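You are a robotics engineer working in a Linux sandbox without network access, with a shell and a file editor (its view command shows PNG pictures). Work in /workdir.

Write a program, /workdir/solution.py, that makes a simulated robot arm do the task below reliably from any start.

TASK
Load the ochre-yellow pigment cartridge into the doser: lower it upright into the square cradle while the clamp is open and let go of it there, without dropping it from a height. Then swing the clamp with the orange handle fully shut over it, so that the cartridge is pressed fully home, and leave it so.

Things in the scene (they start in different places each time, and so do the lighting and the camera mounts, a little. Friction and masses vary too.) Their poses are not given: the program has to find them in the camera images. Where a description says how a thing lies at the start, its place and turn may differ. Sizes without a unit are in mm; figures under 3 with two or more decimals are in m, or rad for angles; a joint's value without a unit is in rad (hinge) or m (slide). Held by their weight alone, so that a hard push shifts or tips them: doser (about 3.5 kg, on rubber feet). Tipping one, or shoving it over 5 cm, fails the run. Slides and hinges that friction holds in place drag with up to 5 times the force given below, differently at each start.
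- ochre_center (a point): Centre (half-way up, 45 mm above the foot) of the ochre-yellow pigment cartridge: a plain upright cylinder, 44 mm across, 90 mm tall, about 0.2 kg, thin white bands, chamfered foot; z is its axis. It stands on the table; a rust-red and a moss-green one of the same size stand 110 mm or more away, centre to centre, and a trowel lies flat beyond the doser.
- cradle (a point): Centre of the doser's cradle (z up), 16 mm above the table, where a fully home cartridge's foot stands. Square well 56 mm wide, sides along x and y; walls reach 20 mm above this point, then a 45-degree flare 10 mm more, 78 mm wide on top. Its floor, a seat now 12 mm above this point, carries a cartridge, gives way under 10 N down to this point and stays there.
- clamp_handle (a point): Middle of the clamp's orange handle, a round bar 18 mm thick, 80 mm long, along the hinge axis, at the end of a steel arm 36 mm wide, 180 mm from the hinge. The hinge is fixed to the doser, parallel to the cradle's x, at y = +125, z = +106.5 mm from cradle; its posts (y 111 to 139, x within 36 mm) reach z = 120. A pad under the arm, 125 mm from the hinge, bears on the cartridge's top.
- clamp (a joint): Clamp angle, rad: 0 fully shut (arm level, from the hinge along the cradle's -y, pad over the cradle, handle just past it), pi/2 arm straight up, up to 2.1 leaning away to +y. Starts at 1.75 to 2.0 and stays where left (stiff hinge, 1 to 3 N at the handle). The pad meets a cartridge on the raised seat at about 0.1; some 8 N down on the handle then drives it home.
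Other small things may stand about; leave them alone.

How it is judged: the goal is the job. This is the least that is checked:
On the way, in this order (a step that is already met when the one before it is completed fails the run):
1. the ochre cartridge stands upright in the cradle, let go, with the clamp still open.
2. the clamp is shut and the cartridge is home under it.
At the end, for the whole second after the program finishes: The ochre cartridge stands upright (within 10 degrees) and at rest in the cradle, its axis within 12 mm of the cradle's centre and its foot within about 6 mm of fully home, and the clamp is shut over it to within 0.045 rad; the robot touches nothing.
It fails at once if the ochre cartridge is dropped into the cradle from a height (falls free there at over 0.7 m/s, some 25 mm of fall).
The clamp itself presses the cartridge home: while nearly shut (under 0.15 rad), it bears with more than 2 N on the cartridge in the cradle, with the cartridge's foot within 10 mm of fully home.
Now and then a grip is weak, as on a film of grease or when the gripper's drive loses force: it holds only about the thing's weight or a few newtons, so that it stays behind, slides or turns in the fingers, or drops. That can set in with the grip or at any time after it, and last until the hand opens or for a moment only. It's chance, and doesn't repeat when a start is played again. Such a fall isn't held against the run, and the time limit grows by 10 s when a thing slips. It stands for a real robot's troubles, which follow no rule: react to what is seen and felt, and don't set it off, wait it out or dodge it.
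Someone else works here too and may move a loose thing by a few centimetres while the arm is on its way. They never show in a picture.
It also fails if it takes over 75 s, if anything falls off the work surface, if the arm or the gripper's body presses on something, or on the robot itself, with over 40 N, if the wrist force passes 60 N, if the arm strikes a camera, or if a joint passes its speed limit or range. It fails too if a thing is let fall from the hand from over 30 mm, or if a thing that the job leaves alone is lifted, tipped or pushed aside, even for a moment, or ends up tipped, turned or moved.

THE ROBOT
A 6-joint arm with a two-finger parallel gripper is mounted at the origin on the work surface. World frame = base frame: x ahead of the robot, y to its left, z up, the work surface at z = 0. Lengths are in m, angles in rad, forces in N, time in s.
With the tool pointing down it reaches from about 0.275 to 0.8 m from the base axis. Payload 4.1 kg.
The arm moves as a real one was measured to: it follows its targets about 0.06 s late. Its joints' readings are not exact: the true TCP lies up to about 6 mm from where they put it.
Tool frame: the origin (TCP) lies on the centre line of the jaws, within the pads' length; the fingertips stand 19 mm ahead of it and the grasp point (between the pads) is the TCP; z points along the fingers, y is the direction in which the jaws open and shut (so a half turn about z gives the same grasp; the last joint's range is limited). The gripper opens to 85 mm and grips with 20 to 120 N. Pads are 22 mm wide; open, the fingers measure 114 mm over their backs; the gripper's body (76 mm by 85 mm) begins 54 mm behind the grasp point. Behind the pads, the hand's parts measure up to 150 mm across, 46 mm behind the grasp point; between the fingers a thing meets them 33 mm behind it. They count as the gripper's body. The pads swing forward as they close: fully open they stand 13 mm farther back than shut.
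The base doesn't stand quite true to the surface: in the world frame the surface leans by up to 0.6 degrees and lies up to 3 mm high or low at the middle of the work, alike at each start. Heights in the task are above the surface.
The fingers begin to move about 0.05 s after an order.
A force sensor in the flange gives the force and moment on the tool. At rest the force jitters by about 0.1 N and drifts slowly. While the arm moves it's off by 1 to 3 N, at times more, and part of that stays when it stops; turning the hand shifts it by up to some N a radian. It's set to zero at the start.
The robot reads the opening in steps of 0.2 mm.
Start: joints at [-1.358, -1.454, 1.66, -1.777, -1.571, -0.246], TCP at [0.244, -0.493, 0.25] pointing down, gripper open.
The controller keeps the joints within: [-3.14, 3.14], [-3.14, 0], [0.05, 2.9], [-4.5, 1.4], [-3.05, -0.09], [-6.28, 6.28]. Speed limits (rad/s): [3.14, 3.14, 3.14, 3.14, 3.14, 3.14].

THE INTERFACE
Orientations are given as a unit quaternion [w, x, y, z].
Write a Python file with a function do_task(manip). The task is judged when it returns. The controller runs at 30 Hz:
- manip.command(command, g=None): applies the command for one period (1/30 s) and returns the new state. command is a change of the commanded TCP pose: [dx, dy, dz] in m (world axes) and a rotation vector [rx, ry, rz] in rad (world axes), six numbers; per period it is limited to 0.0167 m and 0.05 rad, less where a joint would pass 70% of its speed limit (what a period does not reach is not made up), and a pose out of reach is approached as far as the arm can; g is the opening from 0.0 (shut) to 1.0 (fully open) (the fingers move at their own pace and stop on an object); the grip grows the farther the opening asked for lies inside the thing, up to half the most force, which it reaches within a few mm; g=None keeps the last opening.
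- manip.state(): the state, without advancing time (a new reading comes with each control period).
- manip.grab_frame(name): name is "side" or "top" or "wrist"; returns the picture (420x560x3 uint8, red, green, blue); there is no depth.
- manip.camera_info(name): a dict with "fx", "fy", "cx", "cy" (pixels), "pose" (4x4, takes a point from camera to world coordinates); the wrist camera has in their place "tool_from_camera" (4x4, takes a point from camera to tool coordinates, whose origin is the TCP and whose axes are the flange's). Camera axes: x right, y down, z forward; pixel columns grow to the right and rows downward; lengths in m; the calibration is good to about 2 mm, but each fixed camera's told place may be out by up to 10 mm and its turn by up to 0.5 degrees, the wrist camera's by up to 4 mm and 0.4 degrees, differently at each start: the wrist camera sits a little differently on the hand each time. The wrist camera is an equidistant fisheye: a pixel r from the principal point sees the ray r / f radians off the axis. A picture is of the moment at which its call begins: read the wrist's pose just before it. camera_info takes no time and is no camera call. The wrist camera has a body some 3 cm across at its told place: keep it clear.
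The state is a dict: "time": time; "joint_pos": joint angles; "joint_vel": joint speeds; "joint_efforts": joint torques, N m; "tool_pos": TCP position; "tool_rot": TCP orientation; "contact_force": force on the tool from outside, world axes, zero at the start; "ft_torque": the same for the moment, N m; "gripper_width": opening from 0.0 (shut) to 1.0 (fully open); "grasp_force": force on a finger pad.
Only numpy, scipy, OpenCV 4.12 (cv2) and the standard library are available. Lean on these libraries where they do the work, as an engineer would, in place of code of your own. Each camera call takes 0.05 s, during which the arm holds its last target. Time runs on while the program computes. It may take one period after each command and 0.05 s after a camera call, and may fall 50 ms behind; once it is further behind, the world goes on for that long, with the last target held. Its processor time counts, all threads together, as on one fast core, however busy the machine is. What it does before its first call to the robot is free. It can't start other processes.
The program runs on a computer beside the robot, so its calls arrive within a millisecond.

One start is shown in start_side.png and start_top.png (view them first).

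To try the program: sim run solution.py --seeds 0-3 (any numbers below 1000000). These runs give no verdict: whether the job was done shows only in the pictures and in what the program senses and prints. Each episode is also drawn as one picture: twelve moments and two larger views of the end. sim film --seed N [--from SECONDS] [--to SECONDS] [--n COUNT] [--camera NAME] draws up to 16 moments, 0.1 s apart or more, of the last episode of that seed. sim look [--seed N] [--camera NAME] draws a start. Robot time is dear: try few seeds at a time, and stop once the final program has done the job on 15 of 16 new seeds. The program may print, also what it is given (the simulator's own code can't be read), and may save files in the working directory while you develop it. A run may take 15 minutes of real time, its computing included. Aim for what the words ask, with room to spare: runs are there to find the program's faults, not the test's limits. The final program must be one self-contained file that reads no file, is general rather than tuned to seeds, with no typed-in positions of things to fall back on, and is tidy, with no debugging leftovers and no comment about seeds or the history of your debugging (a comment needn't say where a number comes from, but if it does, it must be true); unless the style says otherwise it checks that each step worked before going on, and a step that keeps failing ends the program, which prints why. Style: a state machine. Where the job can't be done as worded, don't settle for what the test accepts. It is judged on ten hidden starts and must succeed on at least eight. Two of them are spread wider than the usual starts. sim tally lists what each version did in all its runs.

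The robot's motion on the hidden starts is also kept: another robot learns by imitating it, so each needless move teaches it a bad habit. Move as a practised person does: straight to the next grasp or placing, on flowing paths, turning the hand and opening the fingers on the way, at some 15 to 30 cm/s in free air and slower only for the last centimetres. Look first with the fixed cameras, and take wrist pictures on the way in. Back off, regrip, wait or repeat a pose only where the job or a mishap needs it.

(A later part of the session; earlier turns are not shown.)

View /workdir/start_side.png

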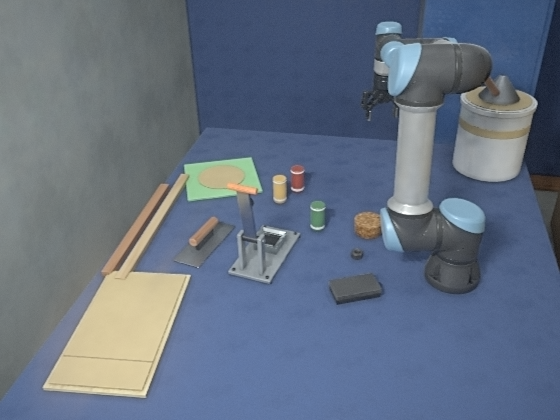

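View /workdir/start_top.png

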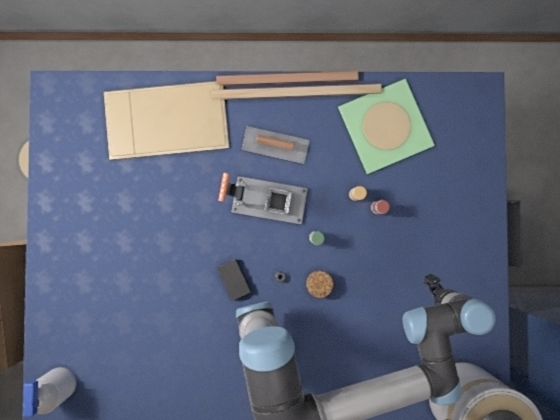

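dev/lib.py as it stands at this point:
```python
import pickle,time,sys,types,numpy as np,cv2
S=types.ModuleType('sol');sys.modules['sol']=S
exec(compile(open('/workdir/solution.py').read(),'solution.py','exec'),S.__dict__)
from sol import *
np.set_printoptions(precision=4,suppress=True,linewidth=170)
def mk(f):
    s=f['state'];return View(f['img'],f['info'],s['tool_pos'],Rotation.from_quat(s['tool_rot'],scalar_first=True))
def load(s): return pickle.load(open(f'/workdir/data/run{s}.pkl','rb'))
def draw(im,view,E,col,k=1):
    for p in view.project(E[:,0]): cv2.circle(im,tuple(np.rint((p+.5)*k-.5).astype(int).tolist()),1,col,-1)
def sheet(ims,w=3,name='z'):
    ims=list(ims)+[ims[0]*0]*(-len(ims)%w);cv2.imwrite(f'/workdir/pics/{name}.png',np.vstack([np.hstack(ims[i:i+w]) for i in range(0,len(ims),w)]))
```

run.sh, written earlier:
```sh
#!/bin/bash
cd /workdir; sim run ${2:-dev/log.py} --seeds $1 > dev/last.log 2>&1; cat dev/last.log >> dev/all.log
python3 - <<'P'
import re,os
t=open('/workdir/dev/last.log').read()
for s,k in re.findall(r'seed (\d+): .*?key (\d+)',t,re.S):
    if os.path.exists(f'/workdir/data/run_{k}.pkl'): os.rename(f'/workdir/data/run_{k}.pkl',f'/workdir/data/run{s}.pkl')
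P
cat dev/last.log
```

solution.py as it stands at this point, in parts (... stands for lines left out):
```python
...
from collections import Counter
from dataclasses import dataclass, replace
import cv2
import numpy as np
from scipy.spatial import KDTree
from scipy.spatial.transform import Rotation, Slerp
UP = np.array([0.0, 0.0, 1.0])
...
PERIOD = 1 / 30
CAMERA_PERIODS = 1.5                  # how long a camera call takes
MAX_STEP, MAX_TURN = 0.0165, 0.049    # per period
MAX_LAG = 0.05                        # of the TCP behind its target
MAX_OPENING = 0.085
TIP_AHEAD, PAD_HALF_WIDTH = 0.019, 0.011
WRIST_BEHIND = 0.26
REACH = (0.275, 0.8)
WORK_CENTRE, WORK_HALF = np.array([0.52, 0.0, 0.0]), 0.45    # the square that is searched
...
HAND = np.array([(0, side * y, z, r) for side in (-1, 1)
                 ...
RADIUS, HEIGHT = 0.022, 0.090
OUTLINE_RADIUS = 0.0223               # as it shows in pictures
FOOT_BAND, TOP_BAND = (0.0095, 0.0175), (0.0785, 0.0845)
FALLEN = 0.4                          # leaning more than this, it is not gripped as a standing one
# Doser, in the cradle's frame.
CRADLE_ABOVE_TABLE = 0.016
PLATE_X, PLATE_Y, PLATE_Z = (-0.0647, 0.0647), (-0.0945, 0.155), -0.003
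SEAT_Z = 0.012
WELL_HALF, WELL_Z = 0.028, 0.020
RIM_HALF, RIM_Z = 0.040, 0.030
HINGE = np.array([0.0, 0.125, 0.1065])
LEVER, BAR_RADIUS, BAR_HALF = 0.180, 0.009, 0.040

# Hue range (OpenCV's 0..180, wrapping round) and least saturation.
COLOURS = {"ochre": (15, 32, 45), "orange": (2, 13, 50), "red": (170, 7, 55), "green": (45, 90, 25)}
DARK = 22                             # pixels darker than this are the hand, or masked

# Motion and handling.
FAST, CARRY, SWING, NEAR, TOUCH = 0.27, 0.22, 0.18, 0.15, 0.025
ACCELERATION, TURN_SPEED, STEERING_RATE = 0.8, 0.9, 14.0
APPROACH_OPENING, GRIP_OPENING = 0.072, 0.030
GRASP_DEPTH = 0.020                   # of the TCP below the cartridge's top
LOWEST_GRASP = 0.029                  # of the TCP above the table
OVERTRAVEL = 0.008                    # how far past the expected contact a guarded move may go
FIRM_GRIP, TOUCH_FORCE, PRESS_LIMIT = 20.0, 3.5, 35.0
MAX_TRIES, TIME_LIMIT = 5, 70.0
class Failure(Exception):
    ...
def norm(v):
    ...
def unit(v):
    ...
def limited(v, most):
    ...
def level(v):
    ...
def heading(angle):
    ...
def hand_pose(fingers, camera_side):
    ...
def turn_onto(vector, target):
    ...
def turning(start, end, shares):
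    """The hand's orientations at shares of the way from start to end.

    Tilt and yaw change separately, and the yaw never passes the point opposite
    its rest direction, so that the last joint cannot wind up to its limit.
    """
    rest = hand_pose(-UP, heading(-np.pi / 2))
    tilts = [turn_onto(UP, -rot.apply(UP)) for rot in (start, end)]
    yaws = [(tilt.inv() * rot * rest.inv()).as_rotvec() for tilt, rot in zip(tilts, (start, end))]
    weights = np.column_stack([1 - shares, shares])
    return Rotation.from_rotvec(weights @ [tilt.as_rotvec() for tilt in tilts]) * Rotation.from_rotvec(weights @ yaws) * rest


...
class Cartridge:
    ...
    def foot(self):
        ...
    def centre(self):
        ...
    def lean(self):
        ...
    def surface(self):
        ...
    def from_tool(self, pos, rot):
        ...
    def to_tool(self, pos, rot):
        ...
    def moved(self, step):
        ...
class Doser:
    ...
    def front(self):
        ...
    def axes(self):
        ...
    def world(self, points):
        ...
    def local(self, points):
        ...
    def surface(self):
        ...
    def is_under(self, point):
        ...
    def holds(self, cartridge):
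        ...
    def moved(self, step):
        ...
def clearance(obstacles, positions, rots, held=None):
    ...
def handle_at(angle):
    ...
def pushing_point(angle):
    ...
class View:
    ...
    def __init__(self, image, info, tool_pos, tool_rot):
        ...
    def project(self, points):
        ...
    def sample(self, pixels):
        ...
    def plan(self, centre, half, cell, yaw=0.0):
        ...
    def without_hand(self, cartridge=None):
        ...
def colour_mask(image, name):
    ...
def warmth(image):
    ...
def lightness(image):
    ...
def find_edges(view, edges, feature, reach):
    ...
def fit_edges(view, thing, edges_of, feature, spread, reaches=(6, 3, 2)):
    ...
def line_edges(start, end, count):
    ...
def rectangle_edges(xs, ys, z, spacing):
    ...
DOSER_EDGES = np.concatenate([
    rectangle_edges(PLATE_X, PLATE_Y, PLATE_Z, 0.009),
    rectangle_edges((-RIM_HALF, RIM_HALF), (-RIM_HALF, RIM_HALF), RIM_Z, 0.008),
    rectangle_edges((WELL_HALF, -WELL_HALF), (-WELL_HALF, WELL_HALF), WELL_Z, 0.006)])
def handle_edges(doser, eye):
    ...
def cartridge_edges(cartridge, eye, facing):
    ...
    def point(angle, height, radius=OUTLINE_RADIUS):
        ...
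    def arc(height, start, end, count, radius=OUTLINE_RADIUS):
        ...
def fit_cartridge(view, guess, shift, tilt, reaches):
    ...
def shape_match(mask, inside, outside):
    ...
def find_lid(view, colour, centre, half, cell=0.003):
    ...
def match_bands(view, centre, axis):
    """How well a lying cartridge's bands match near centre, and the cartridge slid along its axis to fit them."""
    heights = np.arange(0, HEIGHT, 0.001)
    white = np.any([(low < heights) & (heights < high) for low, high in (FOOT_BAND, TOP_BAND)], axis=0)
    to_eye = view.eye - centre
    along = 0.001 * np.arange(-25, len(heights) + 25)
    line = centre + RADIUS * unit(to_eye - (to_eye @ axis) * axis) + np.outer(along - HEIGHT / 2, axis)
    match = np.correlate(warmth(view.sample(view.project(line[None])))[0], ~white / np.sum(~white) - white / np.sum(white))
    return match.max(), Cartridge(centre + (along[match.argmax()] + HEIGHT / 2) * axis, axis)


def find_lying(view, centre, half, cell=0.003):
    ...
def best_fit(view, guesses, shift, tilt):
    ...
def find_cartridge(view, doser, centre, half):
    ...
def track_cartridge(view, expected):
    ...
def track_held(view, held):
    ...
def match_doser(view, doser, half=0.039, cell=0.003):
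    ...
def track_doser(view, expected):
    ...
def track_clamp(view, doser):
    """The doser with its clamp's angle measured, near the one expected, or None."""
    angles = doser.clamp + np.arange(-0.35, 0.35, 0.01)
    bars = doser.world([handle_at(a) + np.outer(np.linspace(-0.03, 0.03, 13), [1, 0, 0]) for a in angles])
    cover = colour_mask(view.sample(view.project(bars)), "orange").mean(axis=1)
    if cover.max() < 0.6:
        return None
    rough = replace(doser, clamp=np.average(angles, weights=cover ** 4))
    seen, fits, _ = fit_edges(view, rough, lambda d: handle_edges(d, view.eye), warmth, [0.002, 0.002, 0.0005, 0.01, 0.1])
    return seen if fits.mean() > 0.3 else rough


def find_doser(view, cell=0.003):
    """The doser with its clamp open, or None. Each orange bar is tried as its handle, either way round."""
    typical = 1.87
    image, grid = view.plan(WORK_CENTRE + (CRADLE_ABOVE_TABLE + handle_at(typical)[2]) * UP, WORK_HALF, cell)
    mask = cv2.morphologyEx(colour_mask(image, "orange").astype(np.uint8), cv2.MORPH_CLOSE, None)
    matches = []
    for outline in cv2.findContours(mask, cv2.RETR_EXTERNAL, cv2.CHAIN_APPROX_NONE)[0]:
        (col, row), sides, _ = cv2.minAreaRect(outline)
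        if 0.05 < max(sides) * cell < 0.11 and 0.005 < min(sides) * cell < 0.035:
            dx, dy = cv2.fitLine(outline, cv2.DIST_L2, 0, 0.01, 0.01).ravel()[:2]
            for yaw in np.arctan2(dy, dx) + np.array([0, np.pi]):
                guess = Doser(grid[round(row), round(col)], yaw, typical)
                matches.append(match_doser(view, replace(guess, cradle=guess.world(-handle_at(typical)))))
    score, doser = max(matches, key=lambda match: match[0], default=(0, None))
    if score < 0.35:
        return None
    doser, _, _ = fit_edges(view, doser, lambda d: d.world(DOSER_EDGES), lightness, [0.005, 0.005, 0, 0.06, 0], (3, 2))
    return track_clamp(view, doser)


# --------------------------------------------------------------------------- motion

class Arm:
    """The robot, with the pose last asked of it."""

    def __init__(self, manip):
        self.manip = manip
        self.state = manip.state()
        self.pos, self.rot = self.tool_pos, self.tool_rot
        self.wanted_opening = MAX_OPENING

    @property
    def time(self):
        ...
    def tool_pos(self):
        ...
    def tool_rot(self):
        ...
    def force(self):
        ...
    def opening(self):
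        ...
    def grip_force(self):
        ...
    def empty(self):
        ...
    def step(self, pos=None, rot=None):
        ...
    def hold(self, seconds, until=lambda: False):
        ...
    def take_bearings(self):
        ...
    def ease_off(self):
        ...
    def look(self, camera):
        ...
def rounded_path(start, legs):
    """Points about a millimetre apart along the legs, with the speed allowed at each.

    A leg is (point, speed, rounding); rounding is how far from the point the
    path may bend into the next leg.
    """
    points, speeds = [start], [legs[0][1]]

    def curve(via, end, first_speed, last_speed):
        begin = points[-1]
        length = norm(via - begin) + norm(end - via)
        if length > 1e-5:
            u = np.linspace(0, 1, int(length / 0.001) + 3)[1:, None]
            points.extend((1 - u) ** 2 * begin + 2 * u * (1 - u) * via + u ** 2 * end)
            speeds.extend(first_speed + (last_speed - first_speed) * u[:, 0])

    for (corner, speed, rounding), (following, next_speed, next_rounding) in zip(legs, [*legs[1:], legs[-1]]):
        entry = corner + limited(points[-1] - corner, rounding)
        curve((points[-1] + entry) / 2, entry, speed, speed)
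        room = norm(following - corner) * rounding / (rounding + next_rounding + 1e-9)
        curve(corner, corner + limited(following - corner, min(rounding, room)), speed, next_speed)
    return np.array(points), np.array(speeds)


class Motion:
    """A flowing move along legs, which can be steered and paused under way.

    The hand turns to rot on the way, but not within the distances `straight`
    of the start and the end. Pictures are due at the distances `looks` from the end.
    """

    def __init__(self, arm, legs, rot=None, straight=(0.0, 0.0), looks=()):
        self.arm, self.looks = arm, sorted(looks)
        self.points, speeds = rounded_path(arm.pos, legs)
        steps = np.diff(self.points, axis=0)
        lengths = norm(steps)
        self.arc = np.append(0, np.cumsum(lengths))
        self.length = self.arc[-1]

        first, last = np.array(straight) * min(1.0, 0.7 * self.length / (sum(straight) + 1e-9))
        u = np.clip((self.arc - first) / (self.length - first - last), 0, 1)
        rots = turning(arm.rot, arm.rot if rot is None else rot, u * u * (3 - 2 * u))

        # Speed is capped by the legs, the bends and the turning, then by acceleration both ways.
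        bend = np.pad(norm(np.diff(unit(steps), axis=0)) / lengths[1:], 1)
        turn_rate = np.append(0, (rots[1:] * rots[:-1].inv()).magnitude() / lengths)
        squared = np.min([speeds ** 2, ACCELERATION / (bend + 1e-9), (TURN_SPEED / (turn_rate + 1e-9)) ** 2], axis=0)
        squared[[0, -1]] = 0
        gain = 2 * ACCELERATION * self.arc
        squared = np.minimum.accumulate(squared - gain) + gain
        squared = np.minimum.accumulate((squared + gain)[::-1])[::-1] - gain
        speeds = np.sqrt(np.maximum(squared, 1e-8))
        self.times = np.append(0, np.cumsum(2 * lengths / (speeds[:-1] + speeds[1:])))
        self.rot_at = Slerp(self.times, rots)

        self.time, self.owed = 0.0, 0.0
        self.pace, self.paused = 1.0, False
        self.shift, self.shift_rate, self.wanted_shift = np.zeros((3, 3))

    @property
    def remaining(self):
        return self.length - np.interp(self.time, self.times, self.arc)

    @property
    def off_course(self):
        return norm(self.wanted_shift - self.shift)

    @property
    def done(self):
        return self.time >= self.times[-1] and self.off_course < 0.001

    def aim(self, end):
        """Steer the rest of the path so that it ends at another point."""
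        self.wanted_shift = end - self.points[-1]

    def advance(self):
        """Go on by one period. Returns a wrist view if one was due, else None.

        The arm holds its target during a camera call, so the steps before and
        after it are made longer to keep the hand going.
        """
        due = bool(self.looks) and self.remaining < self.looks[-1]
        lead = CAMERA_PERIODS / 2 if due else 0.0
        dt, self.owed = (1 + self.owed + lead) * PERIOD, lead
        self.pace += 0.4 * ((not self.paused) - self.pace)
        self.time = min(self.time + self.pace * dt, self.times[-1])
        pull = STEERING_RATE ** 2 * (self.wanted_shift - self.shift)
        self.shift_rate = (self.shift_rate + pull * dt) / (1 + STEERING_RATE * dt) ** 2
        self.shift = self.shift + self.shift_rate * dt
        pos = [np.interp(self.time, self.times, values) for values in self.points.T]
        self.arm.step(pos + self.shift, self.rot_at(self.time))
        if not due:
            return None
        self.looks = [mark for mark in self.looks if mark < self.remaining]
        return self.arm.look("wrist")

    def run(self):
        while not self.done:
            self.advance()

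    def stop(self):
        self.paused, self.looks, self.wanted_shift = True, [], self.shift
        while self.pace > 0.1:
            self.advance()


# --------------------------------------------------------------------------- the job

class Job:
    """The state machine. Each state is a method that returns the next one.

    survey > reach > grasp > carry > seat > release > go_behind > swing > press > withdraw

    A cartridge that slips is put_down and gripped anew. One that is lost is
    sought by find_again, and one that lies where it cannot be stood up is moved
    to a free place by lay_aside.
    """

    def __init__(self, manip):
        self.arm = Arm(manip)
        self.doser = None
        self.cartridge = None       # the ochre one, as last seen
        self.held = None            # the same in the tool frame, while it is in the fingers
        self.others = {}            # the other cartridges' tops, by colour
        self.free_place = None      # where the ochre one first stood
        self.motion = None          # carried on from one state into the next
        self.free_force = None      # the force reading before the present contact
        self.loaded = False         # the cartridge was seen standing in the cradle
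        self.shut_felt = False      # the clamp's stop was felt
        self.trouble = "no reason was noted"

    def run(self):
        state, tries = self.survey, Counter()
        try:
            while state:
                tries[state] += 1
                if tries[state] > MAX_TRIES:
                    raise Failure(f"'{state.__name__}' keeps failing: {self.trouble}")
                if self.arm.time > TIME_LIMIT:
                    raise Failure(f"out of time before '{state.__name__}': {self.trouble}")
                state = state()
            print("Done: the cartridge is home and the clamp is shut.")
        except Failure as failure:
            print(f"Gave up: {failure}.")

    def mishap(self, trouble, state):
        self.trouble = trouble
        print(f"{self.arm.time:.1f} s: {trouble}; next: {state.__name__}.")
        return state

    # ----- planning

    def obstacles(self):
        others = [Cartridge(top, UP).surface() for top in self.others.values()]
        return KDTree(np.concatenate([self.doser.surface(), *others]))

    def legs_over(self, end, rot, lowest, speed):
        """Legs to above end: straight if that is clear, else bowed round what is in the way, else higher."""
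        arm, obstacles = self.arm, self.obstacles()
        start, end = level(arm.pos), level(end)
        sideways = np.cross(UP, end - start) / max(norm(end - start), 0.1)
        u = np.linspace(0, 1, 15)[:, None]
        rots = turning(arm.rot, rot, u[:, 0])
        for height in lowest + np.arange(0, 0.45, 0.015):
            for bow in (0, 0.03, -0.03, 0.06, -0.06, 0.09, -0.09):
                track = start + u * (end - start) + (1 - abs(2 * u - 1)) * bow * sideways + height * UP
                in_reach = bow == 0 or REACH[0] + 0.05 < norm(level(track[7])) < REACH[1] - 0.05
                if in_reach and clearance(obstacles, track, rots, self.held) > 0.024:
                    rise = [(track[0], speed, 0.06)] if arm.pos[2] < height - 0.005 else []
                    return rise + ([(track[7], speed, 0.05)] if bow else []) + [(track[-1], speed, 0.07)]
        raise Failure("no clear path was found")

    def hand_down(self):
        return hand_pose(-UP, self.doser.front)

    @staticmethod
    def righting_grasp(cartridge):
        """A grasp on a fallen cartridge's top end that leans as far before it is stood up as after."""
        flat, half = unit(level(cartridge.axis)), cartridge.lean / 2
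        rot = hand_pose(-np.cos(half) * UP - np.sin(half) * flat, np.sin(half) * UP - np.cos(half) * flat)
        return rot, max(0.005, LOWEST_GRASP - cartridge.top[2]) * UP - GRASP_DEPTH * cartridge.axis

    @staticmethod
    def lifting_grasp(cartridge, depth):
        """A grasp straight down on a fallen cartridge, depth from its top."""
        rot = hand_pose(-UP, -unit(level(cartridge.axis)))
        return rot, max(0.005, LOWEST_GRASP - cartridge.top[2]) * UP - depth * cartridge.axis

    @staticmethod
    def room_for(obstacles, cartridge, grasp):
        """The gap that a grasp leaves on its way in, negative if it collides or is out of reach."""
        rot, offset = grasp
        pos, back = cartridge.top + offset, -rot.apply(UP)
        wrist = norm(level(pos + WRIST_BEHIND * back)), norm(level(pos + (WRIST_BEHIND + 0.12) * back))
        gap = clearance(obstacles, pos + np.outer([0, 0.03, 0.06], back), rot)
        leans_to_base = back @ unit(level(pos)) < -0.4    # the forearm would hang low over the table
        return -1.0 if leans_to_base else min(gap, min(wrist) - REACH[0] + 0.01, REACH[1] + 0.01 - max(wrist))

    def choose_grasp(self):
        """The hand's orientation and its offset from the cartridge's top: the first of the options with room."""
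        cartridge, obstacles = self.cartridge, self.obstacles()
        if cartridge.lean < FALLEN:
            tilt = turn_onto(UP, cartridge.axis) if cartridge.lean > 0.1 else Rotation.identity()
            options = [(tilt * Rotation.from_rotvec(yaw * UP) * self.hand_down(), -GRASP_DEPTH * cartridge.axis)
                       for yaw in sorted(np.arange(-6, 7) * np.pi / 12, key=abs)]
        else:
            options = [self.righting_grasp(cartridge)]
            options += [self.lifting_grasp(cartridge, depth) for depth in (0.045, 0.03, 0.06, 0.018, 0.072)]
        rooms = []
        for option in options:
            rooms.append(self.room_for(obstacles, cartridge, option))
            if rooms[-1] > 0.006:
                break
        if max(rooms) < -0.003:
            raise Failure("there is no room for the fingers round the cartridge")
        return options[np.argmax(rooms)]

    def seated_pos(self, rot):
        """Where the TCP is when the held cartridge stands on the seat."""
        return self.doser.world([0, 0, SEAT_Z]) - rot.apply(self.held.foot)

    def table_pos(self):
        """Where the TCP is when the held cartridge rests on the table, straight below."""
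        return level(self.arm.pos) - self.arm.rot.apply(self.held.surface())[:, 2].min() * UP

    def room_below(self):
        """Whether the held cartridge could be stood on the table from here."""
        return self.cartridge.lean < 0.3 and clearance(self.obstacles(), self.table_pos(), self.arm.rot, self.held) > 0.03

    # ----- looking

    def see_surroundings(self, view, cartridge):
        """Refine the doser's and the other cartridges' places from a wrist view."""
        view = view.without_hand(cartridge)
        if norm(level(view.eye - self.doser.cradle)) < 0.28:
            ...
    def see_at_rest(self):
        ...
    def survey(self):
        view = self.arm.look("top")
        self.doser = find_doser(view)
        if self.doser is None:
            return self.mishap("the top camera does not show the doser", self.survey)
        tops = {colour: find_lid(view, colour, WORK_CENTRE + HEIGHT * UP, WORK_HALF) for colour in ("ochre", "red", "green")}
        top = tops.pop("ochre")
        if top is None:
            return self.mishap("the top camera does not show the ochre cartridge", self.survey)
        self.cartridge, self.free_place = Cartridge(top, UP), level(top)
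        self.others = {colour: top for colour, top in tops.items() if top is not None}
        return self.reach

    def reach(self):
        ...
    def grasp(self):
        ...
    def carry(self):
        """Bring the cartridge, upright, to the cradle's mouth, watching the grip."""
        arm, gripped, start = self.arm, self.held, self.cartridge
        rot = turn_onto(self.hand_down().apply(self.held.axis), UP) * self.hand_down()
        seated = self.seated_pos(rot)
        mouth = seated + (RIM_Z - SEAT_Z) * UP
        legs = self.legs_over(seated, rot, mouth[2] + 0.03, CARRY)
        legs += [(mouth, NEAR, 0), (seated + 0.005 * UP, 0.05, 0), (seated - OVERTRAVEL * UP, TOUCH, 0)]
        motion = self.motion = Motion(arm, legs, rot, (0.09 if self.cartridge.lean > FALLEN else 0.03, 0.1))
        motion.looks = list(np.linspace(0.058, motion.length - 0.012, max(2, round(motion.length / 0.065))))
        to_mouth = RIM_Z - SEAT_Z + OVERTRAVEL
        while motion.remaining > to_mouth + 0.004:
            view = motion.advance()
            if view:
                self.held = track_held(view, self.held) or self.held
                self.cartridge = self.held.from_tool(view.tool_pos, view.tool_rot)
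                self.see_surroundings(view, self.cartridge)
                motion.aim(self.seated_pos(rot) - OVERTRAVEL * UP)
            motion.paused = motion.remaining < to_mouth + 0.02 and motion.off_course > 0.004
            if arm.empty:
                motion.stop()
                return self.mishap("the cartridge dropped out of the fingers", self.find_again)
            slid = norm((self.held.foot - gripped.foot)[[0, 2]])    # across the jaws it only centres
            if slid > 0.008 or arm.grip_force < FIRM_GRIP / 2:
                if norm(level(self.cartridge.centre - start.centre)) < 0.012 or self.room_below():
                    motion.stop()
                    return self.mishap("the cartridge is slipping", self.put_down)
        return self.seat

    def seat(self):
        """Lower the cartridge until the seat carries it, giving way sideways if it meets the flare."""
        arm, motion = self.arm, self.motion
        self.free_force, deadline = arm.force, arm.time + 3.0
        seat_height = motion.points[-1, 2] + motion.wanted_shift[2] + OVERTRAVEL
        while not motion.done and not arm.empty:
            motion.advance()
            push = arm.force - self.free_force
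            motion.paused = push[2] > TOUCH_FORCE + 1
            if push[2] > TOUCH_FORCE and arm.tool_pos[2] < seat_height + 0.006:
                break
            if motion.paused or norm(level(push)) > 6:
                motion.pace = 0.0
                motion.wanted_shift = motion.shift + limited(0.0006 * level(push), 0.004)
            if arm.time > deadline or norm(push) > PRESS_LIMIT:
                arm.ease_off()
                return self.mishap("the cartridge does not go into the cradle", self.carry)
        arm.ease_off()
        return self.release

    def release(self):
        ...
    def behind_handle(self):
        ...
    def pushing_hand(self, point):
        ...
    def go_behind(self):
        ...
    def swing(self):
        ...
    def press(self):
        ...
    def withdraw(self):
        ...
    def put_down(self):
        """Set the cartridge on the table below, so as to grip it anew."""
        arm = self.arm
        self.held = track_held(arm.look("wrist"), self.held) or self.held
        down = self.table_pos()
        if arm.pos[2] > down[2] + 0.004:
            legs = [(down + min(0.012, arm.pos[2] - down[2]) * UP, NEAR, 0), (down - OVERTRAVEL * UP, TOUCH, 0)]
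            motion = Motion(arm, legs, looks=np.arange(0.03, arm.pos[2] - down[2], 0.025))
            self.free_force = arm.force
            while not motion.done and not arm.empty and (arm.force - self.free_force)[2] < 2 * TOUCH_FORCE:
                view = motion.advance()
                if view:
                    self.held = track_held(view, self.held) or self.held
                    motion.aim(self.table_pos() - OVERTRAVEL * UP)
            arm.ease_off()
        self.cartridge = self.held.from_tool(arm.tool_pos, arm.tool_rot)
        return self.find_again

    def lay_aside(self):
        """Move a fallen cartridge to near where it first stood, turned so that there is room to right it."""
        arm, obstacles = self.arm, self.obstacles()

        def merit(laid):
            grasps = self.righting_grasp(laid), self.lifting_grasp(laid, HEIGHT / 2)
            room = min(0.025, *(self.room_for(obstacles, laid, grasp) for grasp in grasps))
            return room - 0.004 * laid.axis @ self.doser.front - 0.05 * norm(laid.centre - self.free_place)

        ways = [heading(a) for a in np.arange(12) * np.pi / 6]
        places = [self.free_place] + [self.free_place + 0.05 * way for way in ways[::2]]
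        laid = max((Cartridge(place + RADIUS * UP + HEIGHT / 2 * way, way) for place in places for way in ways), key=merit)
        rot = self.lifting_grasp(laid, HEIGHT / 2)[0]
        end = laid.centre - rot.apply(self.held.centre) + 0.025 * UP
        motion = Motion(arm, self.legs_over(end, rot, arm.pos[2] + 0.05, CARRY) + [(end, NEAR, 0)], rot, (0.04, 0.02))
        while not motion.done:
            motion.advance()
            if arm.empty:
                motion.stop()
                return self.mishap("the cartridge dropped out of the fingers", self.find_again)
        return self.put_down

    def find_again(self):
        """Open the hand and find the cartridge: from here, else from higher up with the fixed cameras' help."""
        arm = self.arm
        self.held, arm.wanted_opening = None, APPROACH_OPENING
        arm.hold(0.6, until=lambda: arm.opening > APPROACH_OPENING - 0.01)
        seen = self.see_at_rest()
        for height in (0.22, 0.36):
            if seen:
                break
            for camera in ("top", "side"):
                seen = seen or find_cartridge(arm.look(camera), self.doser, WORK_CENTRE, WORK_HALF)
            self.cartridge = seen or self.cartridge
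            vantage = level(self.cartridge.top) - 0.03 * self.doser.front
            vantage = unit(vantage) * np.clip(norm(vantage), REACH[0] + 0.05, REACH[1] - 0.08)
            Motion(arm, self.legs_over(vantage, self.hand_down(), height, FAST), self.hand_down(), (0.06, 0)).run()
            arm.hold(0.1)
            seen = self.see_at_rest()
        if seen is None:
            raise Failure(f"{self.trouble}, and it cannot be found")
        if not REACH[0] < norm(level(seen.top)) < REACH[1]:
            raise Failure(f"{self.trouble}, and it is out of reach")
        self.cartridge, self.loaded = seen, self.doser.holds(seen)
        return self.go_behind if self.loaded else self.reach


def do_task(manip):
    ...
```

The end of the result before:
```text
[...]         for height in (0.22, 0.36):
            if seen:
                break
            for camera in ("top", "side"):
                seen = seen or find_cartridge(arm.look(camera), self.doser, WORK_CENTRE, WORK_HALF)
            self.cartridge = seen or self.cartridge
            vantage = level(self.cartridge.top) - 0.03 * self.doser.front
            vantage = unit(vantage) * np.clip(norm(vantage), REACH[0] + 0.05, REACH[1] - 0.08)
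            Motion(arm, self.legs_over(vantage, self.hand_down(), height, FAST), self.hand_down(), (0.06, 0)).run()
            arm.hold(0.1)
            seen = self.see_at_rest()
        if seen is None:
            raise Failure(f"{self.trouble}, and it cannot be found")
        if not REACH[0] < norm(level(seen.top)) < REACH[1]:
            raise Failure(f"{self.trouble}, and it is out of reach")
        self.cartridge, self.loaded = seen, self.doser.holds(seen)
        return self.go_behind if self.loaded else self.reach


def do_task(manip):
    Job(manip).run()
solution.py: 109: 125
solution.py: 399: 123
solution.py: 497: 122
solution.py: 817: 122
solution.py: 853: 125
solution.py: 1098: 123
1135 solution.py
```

```bash
cd /workdir; python3 - <<'E'
exec(open('/workdir/dev/ed.py').read())
between("    def table_pos(self):","    # ----- looking",'''    def resting_pos(self, floor):
        """Where the TCP is when the held cartridge rests at a height, straight below."""
        return level(self.arm.pos) + (floor - self.arm.rot.apply(self.held.surface())[:, 2].min()) * UP

    def floor_below(self, start):
        """The height at which the held cartridge, picked up at start, could be put down here, or None."""
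        if norm(level(self.cartridge.centre - start.centre)) < 0.012:
            return start.surface()[:, 2].min()
        free = clearance(self.obstacles(), self.resting_pos(0.0), self.arm.rot, self.held) > 0.03
        return 0.0 if free and self.cartridge.lean < 0.3 else None

''')
rep('''                if norm(level(self.cartridge.centre - start.centre)) < 0.012 or self.room_below():
''','''                self.floor = self.floor_below(start)
                if self.floor is not None:
''')
rep("        arm, gripped, start = self.arm, self.held, self.cartridge\n","        arm, gripped = self.arm, self.held\n        start = self.cartridge = gripped.from_tool(arm.tool_pos, arm.tool_rot)\n")
rep("down = self.table_pos()","down = self.resting_pos(self.floor)")
rep("motion.aim(self.table_pos() - ","motion.aim(self.resting_pos(self.floor) - ")
rep("Set the cartridge on the table below, so","Set the cartridge down below the hand, so")
rep('''        return self.put_down

    def find_again''','''        self.floor = 0.0
        return self.put_down

    def find_again''')
rep("        self.motion = None  ","        self.floor = None           # the height at which it is to be put down\n        self.motion = None  ")
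between("        seat_height = motion.points","            if motion.paused or norm(level",'''        while not motion.done and not arm.empty:
            motion.advance()
            push = arm.force - self.free_force
            motion.paused = push[2] > TOUCH_FORCE
            if motion.paused and not self.on_seat():
                self.held = track_held(arm.look("wrist"), self.held) or self.held    # it may have slid lower
            if motion.paused and self.on_seat():
                break
''')
rep('''    def resting_pos(self''','''    def on_seat(self):
        """Whether the held cartridge's foot is down in the well, below the flare."""
        return self.arm.tool_pos[2] < self.seated_pos(self.arm.rot)[2] + 0.006

    def resting_pos(self''')
between("def find_doser(","# ------------------------------------------------------------------------- motion"[:20],'''def find_doser(view, cell=0.003):
    """The doser with its clamp open, or None.

    Each orange bar is tried as its handle, either way round. If none fits, the
    whole work area is searched for the doser's edges at every yaw.
    """
    half_open, enough = 1.87, 0.35
    image, grid = view.plan(WORK_CENTRE + (CRADLE_ABOVE_TABLE + handle_at(half_open)[2]) * UP, WORK_HALF, cell)
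    mask = cv2.morphologyEx(colour_mask(image, "orange").astype(np.uint8), cv2.MORPH_CLOSE, None)
    matches = [(0, None)]
    for outline in cv2.findContours(mask, cv2.RETR_EXTERNAL, cv2.CHAIN_APPROX_NONE)[0]:
        (col, row), sides, _ = cv2.minAreaRect(outline)
        if 0.05 < max(sides) * cell < 0.11 and 0.005 < min(sides) * cell < 0.035:
            dx, dy = cv2.fitLine(outline, cv2.DIST_L2, 0, 0.01, 0.01).ravel()[:2]
            for yaw in np.arctan2(dy, dx) + np.array([0, np.pi]):
                guess = Doser(grid[round(row), round(col)], yaw, half_open)
                matches.append(match_doser(view, replace(guess, cradle=guess.world(-handle_at(half_open)))))
    if max(score for score, _ in matches) < enough:
        matches = [match_doser(view, Doser(WORK_CENTRE + CRADLE_ABOVE_TABLE * UP, yaw, half_open), 0.35, 0.005)
                   for yaw in np.arange(-np.pi, np.pi, 0.07)]
    score, doser = max(matches, key=lambda match: match[0])
    if score < enough:
        return None
    doser = fit_edges(view, doser, lambda d: d.world(DOSER_EDGES), lightness, [0.005, 0.005, 0, 0.06, 0], (3, 2))[0]
    return track_clamp(view, doser)


'''.replace("half_open","typical"))
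rep("typical, enough = 1.87, 0.35","typical, enough = np.mean(CLAMP_OPEN), 0.35")
rep("LEVER, BAR_RADIUS, BAR_HALF = 0.180, 0.009, 0.040\n","LEVER, BAR_RADIUS, BAR_HALF = 0.180, 0.009, 0.040\nCLAMP_OPEN = (1.75, 2.0)              # the range of its angle at the start\n")
rep("    return Rotation.from_rotvec(weights @ [tilt.as_rotvec() for tilt in tilts]) * Rotation.from_rotvec(weights @ yaws) * rest","    tilting = Rotation.from_rotvec(weights @ [tilt.as_rotvec() for tilt in tilts])\n    return tilting * Rotation.from_rotvec(weights @ yaws) * rest")
rep("    match = np.correlate(warmth(view.sample(view.project(line[None])))[0], ~white / np.sum(~white) - white / np.sum(white))","    pattern = ~white / np.sum(~white) - white / np.sum(white)\n    match = np.correlate(warmth(view.sample(view.project(line[None])))[0], pattern)")
rep("lambda d: handle_edges(d, view.eye), warmth, [0.002","lambda d: handle_edges(d, view.eye), warmth,\n                              [0.002")
rep('''WORK_HALF) for colour in ("ochre", "red", "green")}''','''WORK_HALF)
                for colour in ("ochre", "red", "green")}''')
rep("for place in places for way in ways), key=merit)","for place in places for way in ways),\n                   key=merit)")
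save()
E
awk 'length>120{print FILENAME": "FNR": "length}' solution.py; grep -c '' solution.py; grep -E '^\s*def ' solution.py | sort | uniq -d
cd dev; python3 - <<'E'
from lib import *
import sol,glob
cm=sol.colour_mask;md=sol.match_doser
for f in sorted(glob.glob('/workdir/data/run[0-9]*.pkl'))[:14]:
    v=mk(pickle.load(open(f,'rb'))['frames'][0]);a=find_doser(v)
    sol.match_doser=lambda v,d,*x:md(v,d,*x) if x else (0,d)
    t=time.process_time();b=find_doser(v);sol.match_doser=md
    print(f[-9:],b and ((b.cradle-a.cradle).round(4),round(b.yaw-a.yaw,3),round(b.clamp-a.clamp,3)),round(time.process_time()-t,2))
E
```

```bash
cd /workdir; dev/run.sh 100-107 > dev/a.log; grep -v -e track_ -e key -e drawn -e printed dev/a.log | grep -v -E '^ +[0-9.]+ (survey|reach|grasp|carry|seat|go_behind|swing|press) $'; awk '/^seed.*ran/{printf "\n%s ",$2} /track_.*None/{printf "%s-None ",$1} /track_doser D/{printf "D "}' dev/a.log
```

```text
1160
    def __init__(self, manip):
    def moved(self, step):
    def run(self):
    def surface(self):
/run0.pkl (array([ 0.0001, -0.    , -0.    ]), np.float64(0.001), np.float64(0.0)) 1.09
/run1.pkl (array([-0.    ,  0.0001, -0.    ]), np.float64(0.0), np.float64(-0.001)) 1.18
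run10.pkl (array([ 0.0001,  0.0001, -0.    ]), np.float64(0.0), np.float64(-0.001)) 1.15
run11.pkl (array([ 0.0001, -0.    , -0.    ]), np.float64(0.0), np.float64(0.0)) 1.08
run12.pkl (array([ 0.,  0., -0.]), np.float64(-0.001), np.float64(-0.0)) 1.3
run13.pkl (array([0.0002, 0.0002, 0.    ]), np.float64(0.001), np.float64(-0.001)) 1.17
run14.pkl (array([-0.0001,  0.    , -0.    ]), np.float64(-0.001), np.float64(-0.0)) 1.16
run15.pkl (array([-0.0001, -0.0001,  0.    ]), np.float64(0.0), np.float64(0.001)) 1.22
run16.pkl (array([0.0002, 0.0002, 0.    ]), np.float64(0.002), np.float64(-0.001)) 1.05
run17.pkl (array([ 0.,  0., -0.]), np.float64(-0.0), np.float64(-0.0)) 1.06
run18.pkl (array([ 0.,  0., -0.]), np.float64(0.0), np.float64(-0.0)) 1.24
run19.pkl (array([ 0.    ,  0.0001, -0.    ]), np.float64(-0.0), np.float64(-0.001)) 1.09
/run2.pkl (array([-0.0001,  0.    , -0.    ]), np.float64(-0.0), np.float64(0.0)) 1.18
run20.pkl (array([-0.0001,  0.    , -0.    ]), np.float64(-0.0), np.float64(-0.0)) 1.15
```

```text
seed 100: ran (11.93 s, 0.08 s of it while the program computed)
  peaks (forces smoothed over 0.04 s; joint_speed as a share of its limit): {'wrist_N': 22.41, 'joint_speed': 0.39}
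     4.70 release dz [-0.0001  0.0001  0.0009] F [-1.6 -2.1  8.9]
     10.05 withdraw dz -0.0042 felt True give [-0.0003 -0.0011  0.0002]
    Done: the cartridge is home and the clamp is shut.
seed 101: ran (12.07 s, 0.09 s of it while the program computed)
  peaks (forces smoothed over 0.04 s; joint_speed as a share of its limit): {'wrist_N': 18.57, 'joint_speed': 0.33}
     5.01 release dz [ 0.  0. -0.] F [-0.7 -0.5  9.1]
     10.19 withdraw dz -0.0030 felt True give [ 0.     -0.0001  0.    ]
    Done: the cartridge is home and the clamp is shut.
seed 102: stopped at 2.40 s: the force at the wrist passed 60 N (2.4 s, 0.08 s of it while the program computed)
  peaks (forces smoothed over 0.04 s; joint_speed as a share of its limit): {'wrist_N': 60.78, 'joint_speed': 0.36}; upsets: ['ochre was moved 26 mm at 1.3 s']
seed 103: ran (12.14 s, 0.07 s of it while the program computed)
  peaks (forces smoothed over 0.04 s; joint_speed as a share of its limit): {'wrist_N': 28.14, 'joint_speed': 0.35}; upsets: ['ochre was moved 18 mm at 0.6 s']
     4.91 release dz [ 0.0001  0.     -0.0005] F [-1.4 -0.6  8.6]
     10.26 withdraw dz -0.0029 felt True give [ 0.0003 -0.0014  0.0003]
    Done: the cartridge is home and the clamp is shut.
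seed 104: ran (12.48 s, 0.13 s of it while the program computed)
  peaks (forces smoothed over 0.04 s; joint_speed as a share of its limit): {'wrist_N': 23.51, 'joint_speed': 0.35}
     5.47 release dz [0.     0.     0.0007] F [-0.6 -0.7  9.3]
     10.55 withdraw dz -0.0027 felt True give [-0.0002 -0.0008  0.0001]
    Done: the cartridge is home and the clamp is shut.
seed 105: ran (12.68 s, 0.08 s of it while the program computed)
  peaks (forces smoothed over 0.04 s; joint_speed as a share of its limit): {'wrist_N': 21.95, 'joint_speed': 0.41}; upsets: ['ochre was moved 29 mm at 1.1 s']
     5.62 release dz [-0.0002  0.0001  0.0027] F [-1.2 -1.9  8.4]
     10.80 withdraw dz -0.0023 felt True give [-0.  0. -0.]
    Done: the cartridge is home and the clamp is shut.
seed 106: ran (12.33 s, 0.08 s of it while the program computed)
  peaks (forces smoothed over 0.04 s; joint_speed as a share of its limit): {'wrist_N': 15.41, 'joint_speed': 0.29}
     5.40 release dz [ 0.     -0.0001 -0.0005] F [-0.1 -0.7  7.9]
     10.45 withdraw dz -0.0028 felt True give [-0. -0.  0.]
    Done: the cartridge is home and the clamp is shut.
seed 107: ran (12.22 s, 0.07 s of it while the program computed)
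  peaks (forces smoothed over 0.04 s; joint_speed as a share of its limit): {'wrist_N': 23.56, 'joint_speed': 0.31}
     5.09 release dz [0.0001 0.0001 0.    ] F [-1.5  1.1 11.1]
     10.34 withdraw dz -0.0024 felt True give [ 0. -0.  0.]
    Done: the cartridge is home and the clamp is shut.
8 run

100: track_doser-None track_doser-None track_doser-None track_doser-None track_doser-None D D D D 
101: track_doser-None track_doser-None D D D D 
103: track_doser-None D D D D D 
104: track_doser-None D D D D D 
105: track_doser-None D D D D 
106: track_doser-None D D D D D 
107: track_doser-None D D D D D
```

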